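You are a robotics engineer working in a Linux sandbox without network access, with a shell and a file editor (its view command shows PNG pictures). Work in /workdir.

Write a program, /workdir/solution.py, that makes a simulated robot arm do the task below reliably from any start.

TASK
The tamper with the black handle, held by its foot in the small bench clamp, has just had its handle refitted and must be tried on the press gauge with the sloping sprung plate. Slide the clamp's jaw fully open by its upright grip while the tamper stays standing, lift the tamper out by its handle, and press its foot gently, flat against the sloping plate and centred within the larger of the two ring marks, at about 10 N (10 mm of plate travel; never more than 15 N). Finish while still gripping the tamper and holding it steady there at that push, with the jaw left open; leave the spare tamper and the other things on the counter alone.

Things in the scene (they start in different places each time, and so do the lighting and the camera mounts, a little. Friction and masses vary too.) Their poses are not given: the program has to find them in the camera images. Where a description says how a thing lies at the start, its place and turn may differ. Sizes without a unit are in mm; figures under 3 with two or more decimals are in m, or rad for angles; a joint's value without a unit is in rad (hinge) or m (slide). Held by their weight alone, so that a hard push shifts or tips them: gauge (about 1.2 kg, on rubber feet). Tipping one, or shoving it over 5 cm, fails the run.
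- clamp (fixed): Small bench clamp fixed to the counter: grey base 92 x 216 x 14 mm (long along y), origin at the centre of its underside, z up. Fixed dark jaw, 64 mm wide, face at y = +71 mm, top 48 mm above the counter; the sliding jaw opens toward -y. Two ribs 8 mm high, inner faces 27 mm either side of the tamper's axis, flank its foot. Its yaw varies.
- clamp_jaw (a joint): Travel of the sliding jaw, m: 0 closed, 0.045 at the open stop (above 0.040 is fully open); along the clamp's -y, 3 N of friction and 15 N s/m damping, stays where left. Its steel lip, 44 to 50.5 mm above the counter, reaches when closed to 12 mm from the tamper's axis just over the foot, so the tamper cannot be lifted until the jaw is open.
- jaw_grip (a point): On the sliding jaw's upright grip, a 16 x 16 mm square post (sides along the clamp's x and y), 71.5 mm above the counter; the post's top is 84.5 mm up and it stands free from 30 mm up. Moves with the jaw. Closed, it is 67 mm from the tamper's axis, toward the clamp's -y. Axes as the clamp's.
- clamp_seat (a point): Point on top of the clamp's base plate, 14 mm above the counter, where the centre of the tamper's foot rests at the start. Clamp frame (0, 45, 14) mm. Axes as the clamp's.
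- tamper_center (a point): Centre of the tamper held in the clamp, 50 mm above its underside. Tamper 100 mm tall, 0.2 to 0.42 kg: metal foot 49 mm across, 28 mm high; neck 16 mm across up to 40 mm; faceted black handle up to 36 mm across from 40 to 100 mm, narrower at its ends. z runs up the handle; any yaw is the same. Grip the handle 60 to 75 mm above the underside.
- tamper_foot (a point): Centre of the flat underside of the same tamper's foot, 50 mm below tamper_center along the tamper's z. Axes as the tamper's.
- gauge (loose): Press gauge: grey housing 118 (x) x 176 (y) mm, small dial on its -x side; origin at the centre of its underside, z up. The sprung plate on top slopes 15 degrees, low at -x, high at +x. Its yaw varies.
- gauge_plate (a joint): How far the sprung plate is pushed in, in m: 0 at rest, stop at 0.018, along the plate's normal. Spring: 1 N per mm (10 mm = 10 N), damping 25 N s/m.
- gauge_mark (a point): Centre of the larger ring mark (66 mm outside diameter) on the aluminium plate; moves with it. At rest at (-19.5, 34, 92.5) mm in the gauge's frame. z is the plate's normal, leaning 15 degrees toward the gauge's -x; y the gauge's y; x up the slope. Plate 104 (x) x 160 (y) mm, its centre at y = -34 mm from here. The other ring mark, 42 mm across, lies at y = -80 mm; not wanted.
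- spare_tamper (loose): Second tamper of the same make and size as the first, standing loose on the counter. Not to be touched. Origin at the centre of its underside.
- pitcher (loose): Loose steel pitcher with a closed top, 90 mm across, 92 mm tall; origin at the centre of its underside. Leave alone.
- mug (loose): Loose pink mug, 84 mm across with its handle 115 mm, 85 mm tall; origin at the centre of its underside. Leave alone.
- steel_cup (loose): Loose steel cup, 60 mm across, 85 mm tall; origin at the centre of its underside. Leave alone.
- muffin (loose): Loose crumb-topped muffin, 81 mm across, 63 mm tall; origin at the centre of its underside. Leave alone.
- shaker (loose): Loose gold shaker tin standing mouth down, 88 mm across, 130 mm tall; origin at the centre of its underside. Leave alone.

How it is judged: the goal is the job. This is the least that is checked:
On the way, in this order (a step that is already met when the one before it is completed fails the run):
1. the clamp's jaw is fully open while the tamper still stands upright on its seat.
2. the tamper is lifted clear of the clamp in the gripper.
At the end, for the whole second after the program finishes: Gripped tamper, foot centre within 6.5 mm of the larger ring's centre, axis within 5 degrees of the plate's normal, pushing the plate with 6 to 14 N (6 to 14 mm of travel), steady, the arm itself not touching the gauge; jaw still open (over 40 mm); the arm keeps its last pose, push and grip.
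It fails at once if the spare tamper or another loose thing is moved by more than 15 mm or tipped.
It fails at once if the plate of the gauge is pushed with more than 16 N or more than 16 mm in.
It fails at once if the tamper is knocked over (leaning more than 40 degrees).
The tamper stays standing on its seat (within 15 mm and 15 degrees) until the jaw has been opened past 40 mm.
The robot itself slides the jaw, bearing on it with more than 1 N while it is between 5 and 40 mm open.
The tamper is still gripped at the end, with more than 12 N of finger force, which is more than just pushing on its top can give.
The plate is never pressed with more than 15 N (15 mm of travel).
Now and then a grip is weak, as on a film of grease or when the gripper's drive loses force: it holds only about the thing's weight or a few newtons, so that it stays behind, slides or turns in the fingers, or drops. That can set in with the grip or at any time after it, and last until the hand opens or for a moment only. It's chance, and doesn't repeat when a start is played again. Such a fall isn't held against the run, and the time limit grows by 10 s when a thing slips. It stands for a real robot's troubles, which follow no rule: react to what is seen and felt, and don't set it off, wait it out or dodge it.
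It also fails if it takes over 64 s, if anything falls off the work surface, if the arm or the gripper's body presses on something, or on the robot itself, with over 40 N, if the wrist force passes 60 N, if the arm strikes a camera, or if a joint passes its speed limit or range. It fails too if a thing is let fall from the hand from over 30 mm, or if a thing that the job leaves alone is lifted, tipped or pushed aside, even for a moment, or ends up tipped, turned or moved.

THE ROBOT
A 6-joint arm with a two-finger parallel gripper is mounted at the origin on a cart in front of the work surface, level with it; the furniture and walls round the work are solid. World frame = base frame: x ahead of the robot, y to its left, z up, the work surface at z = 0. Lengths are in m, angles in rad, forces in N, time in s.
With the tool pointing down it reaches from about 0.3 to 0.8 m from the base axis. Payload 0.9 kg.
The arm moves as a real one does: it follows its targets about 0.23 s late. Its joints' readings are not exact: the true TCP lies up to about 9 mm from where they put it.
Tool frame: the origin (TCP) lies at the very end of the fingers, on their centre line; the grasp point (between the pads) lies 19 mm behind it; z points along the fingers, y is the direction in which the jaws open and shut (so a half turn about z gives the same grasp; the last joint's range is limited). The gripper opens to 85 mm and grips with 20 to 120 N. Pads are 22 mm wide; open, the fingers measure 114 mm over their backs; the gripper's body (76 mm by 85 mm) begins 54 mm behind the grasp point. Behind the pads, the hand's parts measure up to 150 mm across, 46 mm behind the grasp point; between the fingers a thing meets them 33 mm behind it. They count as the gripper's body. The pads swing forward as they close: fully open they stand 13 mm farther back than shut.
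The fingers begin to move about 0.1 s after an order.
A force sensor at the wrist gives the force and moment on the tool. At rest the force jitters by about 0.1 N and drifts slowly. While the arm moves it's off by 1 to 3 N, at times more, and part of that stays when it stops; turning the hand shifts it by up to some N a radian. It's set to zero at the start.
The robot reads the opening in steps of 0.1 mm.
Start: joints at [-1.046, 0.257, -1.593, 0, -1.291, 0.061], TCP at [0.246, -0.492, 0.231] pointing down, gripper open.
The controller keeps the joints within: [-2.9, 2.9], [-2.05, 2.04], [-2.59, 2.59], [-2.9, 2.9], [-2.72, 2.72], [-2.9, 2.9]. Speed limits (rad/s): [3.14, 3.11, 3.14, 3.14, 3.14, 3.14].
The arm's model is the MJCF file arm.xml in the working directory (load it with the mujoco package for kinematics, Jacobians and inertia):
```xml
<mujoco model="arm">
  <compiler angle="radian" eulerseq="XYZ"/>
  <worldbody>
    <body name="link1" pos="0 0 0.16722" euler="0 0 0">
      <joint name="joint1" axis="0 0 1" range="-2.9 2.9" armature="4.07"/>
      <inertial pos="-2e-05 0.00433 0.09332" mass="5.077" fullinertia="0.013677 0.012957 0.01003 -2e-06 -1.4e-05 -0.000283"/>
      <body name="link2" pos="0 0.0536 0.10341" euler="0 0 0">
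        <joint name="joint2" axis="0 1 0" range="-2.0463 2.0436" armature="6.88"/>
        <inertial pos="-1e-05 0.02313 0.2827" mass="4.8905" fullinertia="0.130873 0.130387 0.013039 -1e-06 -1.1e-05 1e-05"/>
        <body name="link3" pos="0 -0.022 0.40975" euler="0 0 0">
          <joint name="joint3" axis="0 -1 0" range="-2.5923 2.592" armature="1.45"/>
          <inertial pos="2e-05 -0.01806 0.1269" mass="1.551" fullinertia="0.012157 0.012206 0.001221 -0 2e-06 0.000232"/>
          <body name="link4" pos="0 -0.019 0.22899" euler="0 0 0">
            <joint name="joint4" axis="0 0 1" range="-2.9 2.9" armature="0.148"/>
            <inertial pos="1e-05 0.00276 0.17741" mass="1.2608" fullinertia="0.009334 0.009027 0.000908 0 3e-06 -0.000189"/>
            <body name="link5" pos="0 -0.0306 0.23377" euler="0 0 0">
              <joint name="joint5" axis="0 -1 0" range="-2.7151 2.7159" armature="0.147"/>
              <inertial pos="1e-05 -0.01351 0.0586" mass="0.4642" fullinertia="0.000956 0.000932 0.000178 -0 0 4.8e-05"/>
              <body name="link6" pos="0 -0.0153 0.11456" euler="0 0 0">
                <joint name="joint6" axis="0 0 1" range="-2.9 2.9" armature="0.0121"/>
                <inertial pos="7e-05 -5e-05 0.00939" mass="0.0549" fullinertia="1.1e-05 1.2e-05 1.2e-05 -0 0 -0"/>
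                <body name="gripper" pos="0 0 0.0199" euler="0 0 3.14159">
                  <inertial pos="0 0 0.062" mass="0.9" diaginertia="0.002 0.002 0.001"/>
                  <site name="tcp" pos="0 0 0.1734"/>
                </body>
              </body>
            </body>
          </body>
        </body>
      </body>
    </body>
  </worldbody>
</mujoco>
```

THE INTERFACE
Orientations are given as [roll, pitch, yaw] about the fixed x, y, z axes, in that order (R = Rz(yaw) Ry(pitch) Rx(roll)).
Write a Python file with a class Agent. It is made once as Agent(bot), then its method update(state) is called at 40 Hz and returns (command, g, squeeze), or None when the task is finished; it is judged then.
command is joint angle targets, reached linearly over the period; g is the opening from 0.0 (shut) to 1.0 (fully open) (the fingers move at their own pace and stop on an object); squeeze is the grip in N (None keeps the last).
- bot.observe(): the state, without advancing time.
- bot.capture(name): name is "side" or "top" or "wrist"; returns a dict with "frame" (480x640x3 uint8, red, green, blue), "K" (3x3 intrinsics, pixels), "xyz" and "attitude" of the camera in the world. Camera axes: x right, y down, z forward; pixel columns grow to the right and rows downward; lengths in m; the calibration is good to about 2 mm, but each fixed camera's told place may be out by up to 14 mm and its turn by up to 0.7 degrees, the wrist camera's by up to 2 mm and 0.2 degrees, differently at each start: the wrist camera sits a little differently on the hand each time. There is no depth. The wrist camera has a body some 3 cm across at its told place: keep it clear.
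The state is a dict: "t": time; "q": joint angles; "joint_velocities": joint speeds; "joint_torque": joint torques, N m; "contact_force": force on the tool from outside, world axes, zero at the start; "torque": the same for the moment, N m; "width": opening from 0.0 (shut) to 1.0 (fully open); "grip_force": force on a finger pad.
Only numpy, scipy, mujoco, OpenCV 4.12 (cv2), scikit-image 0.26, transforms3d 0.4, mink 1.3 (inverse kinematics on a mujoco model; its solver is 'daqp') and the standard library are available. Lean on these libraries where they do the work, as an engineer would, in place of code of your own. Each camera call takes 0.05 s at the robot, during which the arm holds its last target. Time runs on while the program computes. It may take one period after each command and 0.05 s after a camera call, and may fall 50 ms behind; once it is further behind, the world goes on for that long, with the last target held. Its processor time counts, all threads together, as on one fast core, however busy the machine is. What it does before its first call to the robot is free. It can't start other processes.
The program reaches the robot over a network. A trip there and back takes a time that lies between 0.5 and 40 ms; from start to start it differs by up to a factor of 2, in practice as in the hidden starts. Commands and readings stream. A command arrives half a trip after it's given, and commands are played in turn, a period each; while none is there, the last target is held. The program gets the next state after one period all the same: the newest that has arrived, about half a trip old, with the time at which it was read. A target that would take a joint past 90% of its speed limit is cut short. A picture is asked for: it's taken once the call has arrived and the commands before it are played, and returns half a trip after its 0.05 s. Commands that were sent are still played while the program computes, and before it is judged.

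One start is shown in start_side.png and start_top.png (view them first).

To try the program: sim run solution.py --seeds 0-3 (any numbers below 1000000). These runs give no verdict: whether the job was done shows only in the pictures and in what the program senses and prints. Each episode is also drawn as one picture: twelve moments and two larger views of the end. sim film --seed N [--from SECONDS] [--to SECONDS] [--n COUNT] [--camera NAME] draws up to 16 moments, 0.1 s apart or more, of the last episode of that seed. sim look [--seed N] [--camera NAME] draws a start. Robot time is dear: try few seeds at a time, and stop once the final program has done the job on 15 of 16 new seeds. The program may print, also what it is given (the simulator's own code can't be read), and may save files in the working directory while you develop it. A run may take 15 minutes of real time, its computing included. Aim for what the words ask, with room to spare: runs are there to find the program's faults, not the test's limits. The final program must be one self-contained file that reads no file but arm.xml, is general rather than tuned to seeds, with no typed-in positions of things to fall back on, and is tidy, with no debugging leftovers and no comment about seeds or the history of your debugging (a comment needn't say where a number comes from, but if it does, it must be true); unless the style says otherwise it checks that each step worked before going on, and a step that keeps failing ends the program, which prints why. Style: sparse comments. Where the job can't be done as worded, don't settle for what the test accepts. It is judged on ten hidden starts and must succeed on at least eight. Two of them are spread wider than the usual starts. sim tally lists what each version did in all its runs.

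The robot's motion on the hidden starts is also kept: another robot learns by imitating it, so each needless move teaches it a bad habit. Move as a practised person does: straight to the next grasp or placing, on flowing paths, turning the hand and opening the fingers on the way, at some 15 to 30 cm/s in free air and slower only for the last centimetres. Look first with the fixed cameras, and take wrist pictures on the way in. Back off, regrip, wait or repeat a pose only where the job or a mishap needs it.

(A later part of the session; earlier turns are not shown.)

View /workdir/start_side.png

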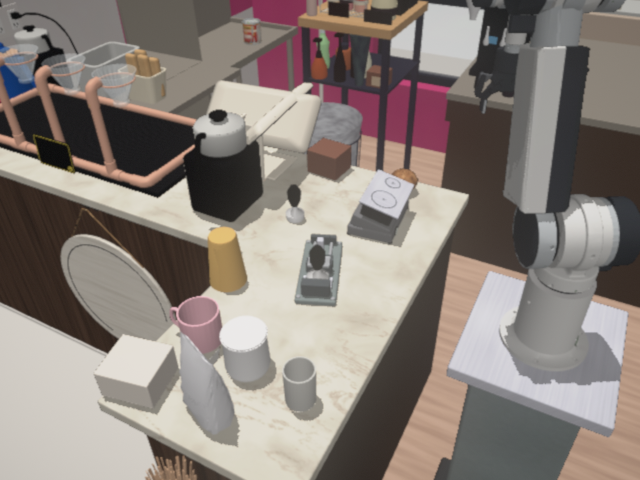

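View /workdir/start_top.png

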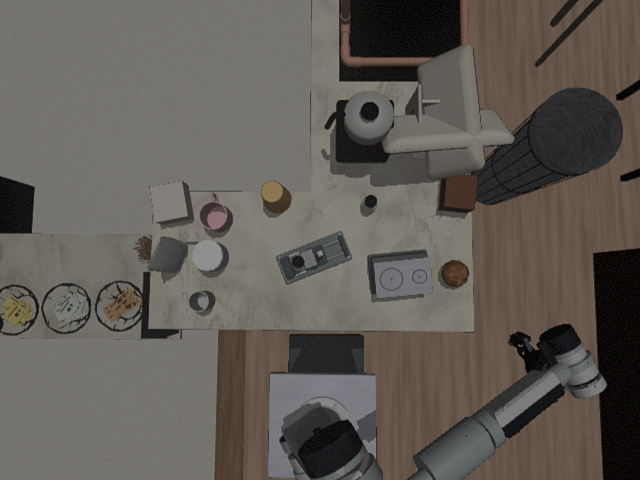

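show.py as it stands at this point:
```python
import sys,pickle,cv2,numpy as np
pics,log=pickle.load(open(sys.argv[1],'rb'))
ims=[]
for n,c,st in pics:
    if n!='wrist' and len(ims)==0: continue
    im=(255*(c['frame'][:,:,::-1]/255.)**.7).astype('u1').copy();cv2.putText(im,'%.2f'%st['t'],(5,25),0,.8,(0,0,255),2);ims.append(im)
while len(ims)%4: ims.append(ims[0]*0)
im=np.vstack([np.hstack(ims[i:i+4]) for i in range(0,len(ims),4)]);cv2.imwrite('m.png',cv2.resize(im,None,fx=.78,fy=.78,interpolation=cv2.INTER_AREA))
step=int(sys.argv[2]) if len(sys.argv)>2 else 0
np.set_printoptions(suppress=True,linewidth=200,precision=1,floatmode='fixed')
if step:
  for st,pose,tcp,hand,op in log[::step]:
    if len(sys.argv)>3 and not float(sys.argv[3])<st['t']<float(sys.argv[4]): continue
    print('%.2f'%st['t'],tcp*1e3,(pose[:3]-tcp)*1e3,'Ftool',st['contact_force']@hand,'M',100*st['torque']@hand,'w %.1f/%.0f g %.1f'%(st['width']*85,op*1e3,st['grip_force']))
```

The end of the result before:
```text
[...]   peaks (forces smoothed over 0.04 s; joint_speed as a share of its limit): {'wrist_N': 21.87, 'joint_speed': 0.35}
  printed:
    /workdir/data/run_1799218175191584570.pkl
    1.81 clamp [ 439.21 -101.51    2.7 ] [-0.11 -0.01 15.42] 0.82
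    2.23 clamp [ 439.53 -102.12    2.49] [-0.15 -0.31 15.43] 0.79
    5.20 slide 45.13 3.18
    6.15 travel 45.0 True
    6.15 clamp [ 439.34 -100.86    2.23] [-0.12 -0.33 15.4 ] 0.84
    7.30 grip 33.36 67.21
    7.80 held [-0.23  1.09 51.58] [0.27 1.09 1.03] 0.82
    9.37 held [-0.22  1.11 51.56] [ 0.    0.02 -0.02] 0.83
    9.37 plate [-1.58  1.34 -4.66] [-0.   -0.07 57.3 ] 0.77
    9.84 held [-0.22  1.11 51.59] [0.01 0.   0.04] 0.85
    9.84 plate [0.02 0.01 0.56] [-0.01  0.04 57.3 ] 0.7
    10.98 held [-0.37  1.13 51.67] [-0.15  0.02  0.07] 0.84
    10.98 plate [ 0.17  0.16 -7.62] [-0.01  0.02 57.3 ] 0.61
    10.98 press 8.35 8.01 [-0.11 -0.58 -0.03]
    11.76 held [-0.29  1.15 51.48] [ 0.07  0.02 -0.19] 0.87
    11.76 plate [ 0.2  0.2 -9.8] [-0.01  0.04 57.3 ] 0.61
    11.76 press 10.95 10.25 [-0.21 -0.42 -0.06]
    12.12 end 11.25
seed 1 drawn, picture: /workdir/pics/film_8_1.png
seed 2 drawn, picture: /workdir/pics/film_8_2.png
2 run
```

```bash
cd /workdir; python show.py $(ls data/run_* | tail -1) 4
```

View /workdir/pics/film_8_2.png

```text
0.00 [ 245.9 -491.6  230.7] [ 0.0  0.0 -0.0] Ftool [0.0 0.0 0.0] M [-0.1 -0.0 -0.1] w 85.0/85 g 0.0
0.16 [ 245.9 -491.6  230.7] [ 1.3  2.3 -0.5] Ftool [-0.1  0.1 -0.0] M [-0.2 -0.0 -0.8] w 85.0/85 g 0.0
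0.26 [ 245.9 -491.6  230.7] [ 6.8 12.0 -2.6] Ftool [0.2 0.0 0.1] M [ 0.5 -0.0 -0.1] w 85.0/85 g 0.0
0.36 [ 247.3 -490.3  230.4] [15.8 29.2 -6.2] Ftool [ 0.8  1.2 -0.0] M [-3.8  3.8 -0.7] w 85.0/85 g 0.0
0.46 [ 251.6 -482.3  228.2] [24.7 44.6 -9.0] Ftool [0.8 0.8 1.0] M [-4.4  2.3 -0.4] w 85.0/85 g 0.0
0.56 [ 259.8 -467.9  225.3] [ 30.0  54.3 -11.2] Ftool [-0.3 -0.4 -0.3] M [-2.2  0.9 -0.3] w 85.0/85 g 0.0
0.66 [ 270.8 -449.4  221.8] [ 32.4  59.8 -12.8] Ftool [-0.8  0.2 -0.3] M [-0.8  1.1 -0.7] w 85.0/85 g 0.0
0.76 [ 283.3 -428.2  217.5] [ 33.5  62.6 -13.6] Ftool [0.9 0.2 0.2] M [-0.8  0.5 -0.2] w 85.0/85 g 0.0
0.86 [ 296.4 -405.6  212.8] [ 33.8  64.0 -14.1] Ftool [ 1.2 -1.0 -0.2] M [-0.0 -0.1 -1.3] w 85.0/85 g 0.0
0.96 [ 309.8 -382.3  207.9] [ 33.9  64.6 -14.3] Ftool [ 0.1  0.4 -1.7] M [0.0 0.4 0.0] w 85.0/85 g 0.0
1.06 [ 323.2 -358.6  202.9] [ 34.0  65.0 -14.4] Ftool [ 0.8  1.1 -0.7] M [-0.7 -0.6 -0.9] w 85.0/85 g 0.0
1.16 [ 336.7 -334.8  197.8] [ 34.0  65.1 -14.4] Ftool [ 0.6  1.2 -0.6] M [ 0.2 -0.2 -0.4] w 85.0/85 g 0.0
1.26 [ 350.2 -310.9  192.7] [ 34.0  65.3 -14.4] Ftool [1.4 1.4 0.7] M [ 1.1  0.2 -1.0] w 85.0/85 g 0.0
1.36 [ 363.7 -287.0  187.6] [ 34.0  65.3 -14.5] Ftool [0.7 1.1 2.1] M [ 0.6 -1.2 -1.1] w 85.0/85 g 0.0
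1.46 [ 377.2 -263.1  182.5] [ 34.0  65.4 -14.5] Ftool [-0.0 -0.8  2.0] M [ 1.4 -0.9 -0.5] w 85.0/85 g 0.0
1.56 [ 390.7 -239.2  177.9] [ 33.9  65.5 -15.0] Ftool [-1.0 -0.1  1.0] M [ 0.5 -0.7 -0.2] w 85.0/85 g 0.0
1.66 [ 404.5 -215.4  174.7] [ 33.0  64.7 -16.6] Ftool [0.6 1.2 0.5] M [ 0.5 -1.4 -1.1] w 85.0/85 g 0.0
1.76 [ 418.1 -191.6  170.2] [ 28.9  57.7 -15.7] Ftool [ 2.0 -0.3  0.5] M [ 1.6 -1.2  0.0] w 85.0/85 g 0.0
1.93 [ 436.1 -154.7  160.9] [15.1 28.8 -8.5] Ftool [-0.6  1.4  0.5] M [ 4.9 -5.0 -0.7] w 85.0/85 g 0.0
2.03 [ 441.5 -141.5  157.1] [ 8.6 17.5 -9.4] Ftool [-0.4 -0.0  0.3] M [ 2.3 -3.4 -0.5] w 85.0/85 g 0.0
2.13 [ 445.8 -133.3  154.4] [  1.3  10.2 -18.8] Ftool [-0.3  0.1  0.3] M [ 1.2 -3.0 -0.2] w 85.0/85 g 0.0
2.23 [ 449.7 -129.1  150.9] [ -4.5   6.6 -34.6] Ftool [-0.4 -0.0 -0.4] M [ 4.5 -0.1  0.4] w 85.0/45 g 0.0
2.40 [ 447.8 -125.1  133.9] [ -2.8   2.5 -39.8] Ftool [-0.3  1.0 -0.6] M [-1.1 -2.5 -0.3] w 85.0/45 g 0.0
2.50 [ 447.1 -124.1  121.0] [ -2.1   1.2 -47.1] Ftool [ 0.6  0.4 -0.2] M [ 0.9 -1.3 -0.6] w 75.1/45 g 0.0
2.60 [ 446.8 -123.7  104.5] [ -1.7   0.5 -43.9] Ftool [ 0.5 -0.1 -0.6] M [ 0.2 -0.6 -1.2] w 61.2/45 g 0.0
2.70 [ 446.2 -123.6   87.2] [ -1.1   0.3 -31.7] Ftool [0.7 0.7 0.5] M [ 0.9 -0.5 -1.0] w 46.5/45 g 0.0
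2.80 [ 445.6 -123.4   73.1] [ -0.5   0.2 -18.0] Ftool [0.3 0.9 1.7] M [ 0.6 -0.4 -0.6] w 45.1/45 g 0.0
2.90 [ 445.2 -123.4   64.2] [-0.1  0.1 -9.1] Ftool [-0.5  0.6  0.9] M [0.4 0.2 0.1] w 45.1/45 g 0.0
3.00 [ 445.2 -123.4   59.7] [-0.2  0.1 -4.7] Ftool [ 0.8  0.1 -0.2] M [ 0.5 -0.2 -1.1] w 45.1/45 g 0.0
3.10 [ 445.4 -123.4   57.7] [-0.3  0.2 -2.6] Ftool [0.5 0.1 0.2] M [ 1.4 -0.7 -1.0] w 45.1/0 g 0.0
3.20 [ 445.4 -123.4   56.6] [-0.3  0.2 -1.5] Ftool [ 0.6  0.3 -0.1] M [ 0.6 -0.1 -1.3] w 41.4/0 g 0.0
3.30 [ 445.3 -123.4   55.9] [-0.2  0.2 -0.9] Ftool [ 0.8  0.0 -0.2] M [ 0.4 -1.2 -0.6] w 26.8/0 g 0.0
3.40 [ 445.9 -123.4   55.8] [-0.7  0.2 -0.6] Ftool [ -0.4   2.2 -11.4] M [-40.2 -23.4 -11.5] w 15.5/0 g 33.3
3.50 [ 445.9 -123.4   55.7] [-0.7 -0.0 -0.4] Ftool [  0.9   2.3 -12.2] M [-24.2  -7.4 -11.1] w 15.5/0 g 33.6
3.60 [ 445.9 -123.4   55.7] [-0.1 -2.1 -0.2] Ftool [  0.8   2.4 -12.3] M [-24.0  -6.9 -10.7] w 15.5/0 g 33.6
3.70 [ 445.9 -123.4   55.7] [ 1.4 -7.5  0.0] Ftool [  0.9   2.5 -12.3] M [-23.3  -6.0  -5.4] w 15.5/0 g 33.6
3.80 [ 446.0 -123.7   55.7] [  3.5 -15.3   0.4] Ftool [ -3.5   2.2 -16.2] M [-15.5 -68.4   6.7] w 15.5/0 g 34.1
3.90 [ 446.8 -126.9   55.7] [  5.2 -21.2   0.6] Ftool [ -4.1   2.5 -14.0] M [ -8.8 -71.7  13.8] w 15.5/0 g 33.7
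4.00 [ 448.4 -132.8   55.8] [  6.0 -24.2   0.9] Ftool [ -4.5   1.3 -12.0] M [ -1.8 -73.7  14.9] w 15.5/0 g 33.5
4.10 [ 450.4 -140.2   55.8] [  5.9 -23.7   1.0] Ftool [ -3.4   1.7 -10.3] M [  6.1 -72.5  14.1] w 15.5/0 g 33.3
4.20 [ 452.6 -148.1   55.8] [  4.8 -19.6   1.2] Ftool [-4.4  1.8 -9.7] M [ 12.4 -67.6  13.5] w 15.5/0 g 33.2
4.30 [ 454.4 -155.0   55.9] [  3.2 -13.5   1.3] Ftool [-3.3  0.4 -8.1] M [ 19.1 -61.9  10.5] w 15.5/0 g 33.0
4.40 [ 455.8 -160.0   55.9] [ 1.8 -8.5  1.4] Ftool [-3.1  0.3 -6.8] M [ 26.2 -55.3   9.9] w 15.5/0 g 32.9
4.50 [ 456.5 -162.8   55.9] [ 1.1 -5.7  1.5] Ftool [-3.8 -0.0 -5.7] M [ 37.3 -50.3  11.5] w 15.5/0 g 32.6
4.60 [ 456.9 -164.3   55.9] [ 0.7 -4.2  1.5] Ftool [-2.9 -1.7 -1.7] M [ 59.9 -48.3  13.0] w 15.5/0 g 32.2
4.70 [ 457.2 -165.5   56.0] [ 0.4 -3.0  1.4] Ftool [-2.3 -3.6  3.5] M [ 98.0 -46.3   8.0] w 15.5/0 g 31.4
4.80 [ 457.5 -166.4   56.0] [ 0.2 -2.0  1.3] Ftool [-2.7 -5.2  6.3] M [115.3 -43.7   3.9] w 15.5/0 g 31.0
4.90 [ 457.6 -166.8   56.0] [ 0.2 -1.7  1.3] Ftool [-2.6 -5.0  6.2] M [113.8 -43.1   2.4] w 15.5/0 g 31.0
5.00 [ 457.6 -166.9   56.0] [ 0.2 -1.5  1.2] Ftool [-2.6 -4.8  6.1] M [111.5 -42.4   2.8] w 15.5/0 g 31.1
5.10 [ 457.6 -166.9   56.0] [ 0.3 -1.5  1.1] Ftool [-2.5 -4.5  5.2] M [106.8 -42.9   2.8] w 15.5/0 g 31.1
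5.20 [ 457.6 -166.9   56.0] [ 0.3 -1.4  1.1] Ftool [-2.8 -4.0  4.6] M [ 99.3 -43.0   3.1] w 15.5/66 g 31.2
5.30 [ 457.6 -167.0   56.0] [-0.1 -0.0  1.1] Ftool [-3.8 -4.5  4.9] M [113.1 -61.1   2.9] w 15.5/66 g 31.1
5.40 [ 456.9 -167.0   56.1] [0.6 0.0 1.0] Ftool [ 0.1  0.4 -0.4] M [ 0.5  0.9 -0.5] w 26.3/66 g 0.0
5.50 [ 456.9 -167.0   56.1] [0.7 0.1 1.0] Ftool [ 0.1  0.6 -0.2] M [ 0.5 -1.3 -0.3] w 41.1/66 g 0.0
5.60 [ 456.9 -167.0   56.1] [0.7 0.1 1.1] Ftool [-0.0  0.4 -0.1] M [ 0.5 -0.8  0.2] w 55.9/66 g 0.0
5.70 [ 456.9 -167.0   56.1] [0.0 2.4 4.3] Ftool [ 0.2  0.3 -0.3] M [-0.0 -0.4 -0.1] w 65.8/66 g 0.0
5.80 [ 456.7 -167.0   56.2] [-2.6 12.1 12.7] Ftool [0.3 0.3 0.2] M [ 0.3 -0.4 -0.5] w 66.0/66 g 0.0
5.90 [ 456.9 -165.7   59.7] [-8.0 29.4 15.9] Ftool [1.5 0.3 0.1] M [2.0 4.6 0.2] w 66.0/66 g 0.0
6.00 [ 455.9 -158.1   66.1] [-13.6  45.3  14.6] Ftool [1.5 0.4 0.3] M [ 0.5  5.0 -0.5] w 66.0/66 g 0.0
6.10 [ 451.8 -143.2   72.1] [-16.1  54.0  13.1] Ftool [0.6 0.9 0.6] M [ 0.7  2.0 -1.0] w 66.0/66 g 0.0
6.28 [ 443.5 -109.6   81.6] [-13.0  39.0   2.4] Ftool [1.7 0.7 0.0] M [ 1.4 -4.9 -1.1] w 66.0/66 g 0.0
6.38 [439.4 -94.3  84.4] [-11.7  34.0  -8.2] Ftool [-0.5  0.1 -0.0] M [ 1.3 -0.8 -0.4] w 66.0/66 g 0.0
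6.47 [434.3 -80.4  83.6] [ -7.3  22.9 -15.1] Ftool [-0.3 -0.3 -0.8] M [-0.1 -3.3 -0.9] w 66.0/66 g 0.0
6.58 [431.3 -69.8  78.9] [ -4.3  12.4 -12.7] Ftool [ 0.4 -0.3  1.5] M [ 0.3 -3.7 -0.9] w 66.0/66 g 0.0
6.67 [429.6 -63.6  74.7] [-2.6  6.2 -8.6] Ftool [0.4 0.5 0.7] M [ 0.6 -2.8 -1.1] w 66.0/66 g 0.0
6.78 [428.7 -60.5  71.6] [-1.7  3.1 -5.5] Ftool [ 0.1 -0.3  0.3] M [-0.3 -2.2 -0.7] w 66.0/66 g 0.0
6.88 [427.9 -59.2  69.1] [-0.9  1.8 -2.9] Ftool [ 0.5 -0.0 -0.9] M [ 0.4 -1.7 -0.2] w 66.0/0 g 0.0
6.97 [427.5 -58.4  67.6] [-0.5  1.0 -1.5] Ftool [0.5 0.6 0.0] M [-0.3 -0.6 -0.5] w 66.0/0 g 0.0
7.08 [427.3 -58.0  66.9] [-0.3  0.6 -0.8] Ftool [0.5 0.3 0.1] M [ 1.4 -1.3 -1.4] w 55.5/0 g 0.0
7.17 [427.2 -57.8  66.5] [-0.1  0.4 -0.4] Ftool [ 0.2  0.2 -0.1] M [ 1.0 -0.6 -0.8] w 40.5/0 g 0.0
7.28 [427.4 -57.8  66.7] [-0.4  0.4 -0.3] Ftool [ -1.8   3.4 -22.7] M [-42.5 -35.9   2.0] w 33.4/0 g 67.2
7.38 [427.4 -57.8  66.7] [-0.4  0.3  0.9] Ftool [ -1.7   3.6 -21.6] M [-45.2 -29.8   2.3] w 33.4/0 g 67.2
7.47 [427.4 -57.8  66.7] [-0.2 -0.3  7.1] Ftool [ -1.7   3.8 -21.7] M [-46.0 -30.0   2.3] w 33.4/0 g 67.2
7.58 [427.3 -57.7  66.7] [ 0.2 -1.4 17.5] Ftool [ 0.4 -1.9 -5.2] M [54.0 -0.7  0.1] w 33.4/0 g 68.8
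7.67 [424.9 -57.6  68.7] [ 2.7 -2.4 24.4] Ftool [ 1.0 -3.2  4.8] M [80.0 -2.3 -1.2] w 33.4/0 g 69.8
7.78 [424.7 -57.6  76.4] [ 3.0 -2.7 20.0] Ftool [-0.9  0.9  4.0] M [-1.4 -2.5  0.6] w 33.4/0 g 69.9
7.94 [427.0 -58.8  89.2] [ 0.8 -1.5  9.0] Ftool [0.5 0.7 2.6] M [ 2.3 -0.7 -1.1] w 33.4/0 g 69.9
8.04 [427.3 -59.6  93.1] [ 0.5 -0.7 15.7] Ftool [-0.2  0.0  3.1] M [ 1.8 -0.9 -0.5] w 33.4/0 g 69.9
8.14 [427.0 -60.1  97.2] [ 0.8 -0.2 33.1] Ftool [0.4 0.5 3.6] M [ 1.5 -1.2 -0.1] w 33.4/0 g 69.9
8.24 [426.9 -60.3 106.3] [ 0.9  0.1 50.3] Ftool [-0.1  0.3  4.5] M [ 0.2 -1.3 -0.0] w 33.4/0 g 69.9
8.34 [427.4 -60.5 122.5] [ 0.4  2.9 55.6] Ftool [0.1 0.5 3.3] M [ 1.1 -1.2 -0.9] w 33.4/0 g 69.9
8.44 [428.2 -60.5 142.8] [-0.3 14.3 45.7] Ftool [ 1.9 -0.6  3.4] M [ 1.6 -1.2  0.1] w 33.4/0 g 69.9
8.54 [428.8 -59.0 162.0] [-0.6 34.3 28.2] Ftool [ 1.3 -0.8  3.0] M [-0.3  7.2 -0.9] w 33.4/0 g 69.9
8.64 [429.0 -50.5 175.4] [-0.5 53.2 14.6] Ftool [ 2.7 -0.5  2.9] M [-3.9  8.0 -1.4] w 33.4/0 g 69.9
8.74 [431.0 -34.1 184.9] [-2.2 64.8  4.9] Ftool [ 1.8 -1.8  3.5] M [ 4.3  7.0 -1.2] w 33.4/0 g 69.9
8.84 [431.0 -11.6 189.0] [-1.9 70.3  0.6] Ftool [1.3 1.9 1.9] M [-6.9 -1.9 -0.7] w 33.4/0 g 69.9
8.94 [431.4  13.2 190.7] [-2.0 73.5 -1.3] Ftool [0.5 1.5 3.3] M [-8.8 -1.7 -0.7] w 33.4/0 g 69.9
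9.04 [431.9  39.6 191.5] [-2.2 75.1 -2.2] Ftool [0.9 0.9 2.1] M [-12.7  -3.6  -0.8] w 33.4/0 g 69.9
9.14 [432.4  66.7 191.7] [-2.3 75.8 -2.7] Ftool [2.3 0.1 3.5] M [-15.7  -5.0  -1.8] w 33.4/0 g 69.9
9.24 [432.8  94.1 191.7] [-2.5 72.0 -2.8] Ftool [-0.2  0.3  3.9] M [-19.0  -4.6  -0.7] w 33.4/0 g 69.9
9.34 [433.1 121.1 192.0] [-2.6 58.9 -3.2] Ftool [-0.5  0.0  2.0] M [-24.7  -8.3  -0.3] w 33.4/0 g 69.9
9.52 [432.9 158.7 194.0] [-1.9 25.8 -7.3] Ftool [1.0 1.9 3.3] M [-28.2 -12.9  -0.3] w 33.4/0 g 69.9
9.62 [432.5 170.5 193.7] [  0.6  14.5 -17.0] Ftool [0.6 1.9 2.7] M [-32.5  -9.1  -0.4] w 33.4/0 g 69.9
9.72 [433.2 177.8 191.2] [  2.7   7.9 -27.4] Ftool [0.9 0.3 1.5] M [-31.6  -6.6  -0.1] w 33.4/0 g 69.9
9.82 [434.5 181.5 183.0] [  2.7   4.4 -25.0] Ftool [1.4 1.7 3.2] M [-31.3  -5.6  -0.2] w 33.4/0 g 69.9
9.98 [435.7 183.8 166.7] [  1.8   2.2 -10.2] Ftool [0.9 1.6 2.6] M [-33.5  -4.0  -0.9] w 33.4/0 g 69.9
10.08 [436.5 184.7 161.9] [ 2.1  1.3 -9.5] Ftool [0.8 1.4 2.9] M [-32.3  -3.0  -0.1] w 33.4/0 g 69.9
10.18 [437.5 185.4 158.8] [  2.5   0.7 -11.4] Ftool [1.3 1.9 2.5] M [-32.1  -3.4  -0.7] w 33.4/0 g 69.9
10.28 [438.4 185.9 155.0] [  2.6   0.1 -11.5] Ftool [0.9 1.3 2.6] M [-32.5  -2.3  -0.6] w 33.4/0 g 69.9
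10.38 [439.2 186.5 150.6] [  2.7  -0.4 -10.0] Ftool [0.4 1.7 2.2] M [-33.0  -3.3  -0.6] w 33.4/0 g 69.9
10.48 [439.9 186.9 146.5] [ 2.7 -0.8 -8.7] Ftool [0.7 2.0 2.9] M [-31.4  -3.5  -0.5] w 33.4/0 g 69.9
10.58 [440.7 187.3 143.2] [ 2.4 -1.2 -7.3] Ftool [1.4 1.4 0.1] M [-36.6   6.7  -0.2] w 33.4/0 g 70.1
10.68 [441.6 187.2 140.4] [ 1.6 -1.1 -5.0] Ftool [ 0.5  2.4 -2.4] M [-54.3   1.9  -0.5] w 33.4/0 g 70.4
10.78 [442.4 187.0 138.4] [ 0.9 -0.9 -3.0] Ftool [ 0.6  3.1 -4.6] M [-62.1 -10.6  -1.2] w 33.4/0 g 70.5
10.88 [442.9 186.8 137.2] [ 0.3 -0.7 -1.8] Ftool [ 0.5  3.7 -5.8] M [-62.8 -18.5  -1.5] w 33.4/0 g 70.6
10.98 [443.2 186.7 136.6] [-0.0 -0.6 -1.1] Ftool [-0.1  3.1 -6.2] M [-62.6 -25.0  -1.8] w 33.4/0 g 70.7
11.16 [443.5 186.6 136.2] [-0.1 -0.5 -1.3] Ftool [-0.3  3.1 -6.8] M [-61.6 -26.9  -1.9] w 33.4/0 g 70.7
11.26 [443.5 186.6 136.1] [ 0.1 -0.5 -2.3] Ftool [-0.2  3.1 -7.1] M [-63.3 -25.2  -1.1] w 33.4/0 g 70.7
11.36 [443.7 186.6 135.6] [ 0.1 -0.5 -2.0] Ftool [ 0.1  3.6 -7.5] M [-66.1 -24.6  -1.9] w 33.4/0 g 70.8
11.46 [443.8 186.6 135.0] [-0.1 -0.5 -1.5] Ftool [-0.3  3.7 -8.3] M [-67.4 -25.4  -1.6] w 33.4/0 g 70.8
11.56 [443.9 186.6 134.7] [-0.2 -0.5 -1.1] Ftool [-0.1  3.7 -8.3] M [-69.3 -25.0  -1.5] w 33.4/0 g 70.8
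11.66 [444.0 186.6 134.5] [-0.3 -0.5 -0.9] Ftool [-0.3  3.8 -8.5] M [-69.9 -24.8  -1.6] w 33.4/0 g 70.8
11.76 [444.0 186.6 134.4] [-0.3 -0.5 -0.8] Ftool [-0.3  3.6 -8.6] M [-70.7 -24.9  -1.5] w 33.4/0 g 70.8
11.93 [444.0 186.6 134.3] [-0.3 -0.5 -0.8] Ftool [-0.1  3.6 -8.7] M [-71.2 -24.2  -1.4] w 33.4/0 g 70.8
12.03 [444.0 186.6 134.3] [-0.3 -0.5 -0.8] Ftool [-0.1  3.6 -8.6] M [-71.5 -24.1  -1.0] w 33.4/0 g 70.8
12.12 [444.0 186.6 134.3] [-0.3 -0.5 -0.7] Ftool [-0.1  3.6 -8.7] M [-71.7 -24.4  -0.9] w 33.4/0 g 70.8
```

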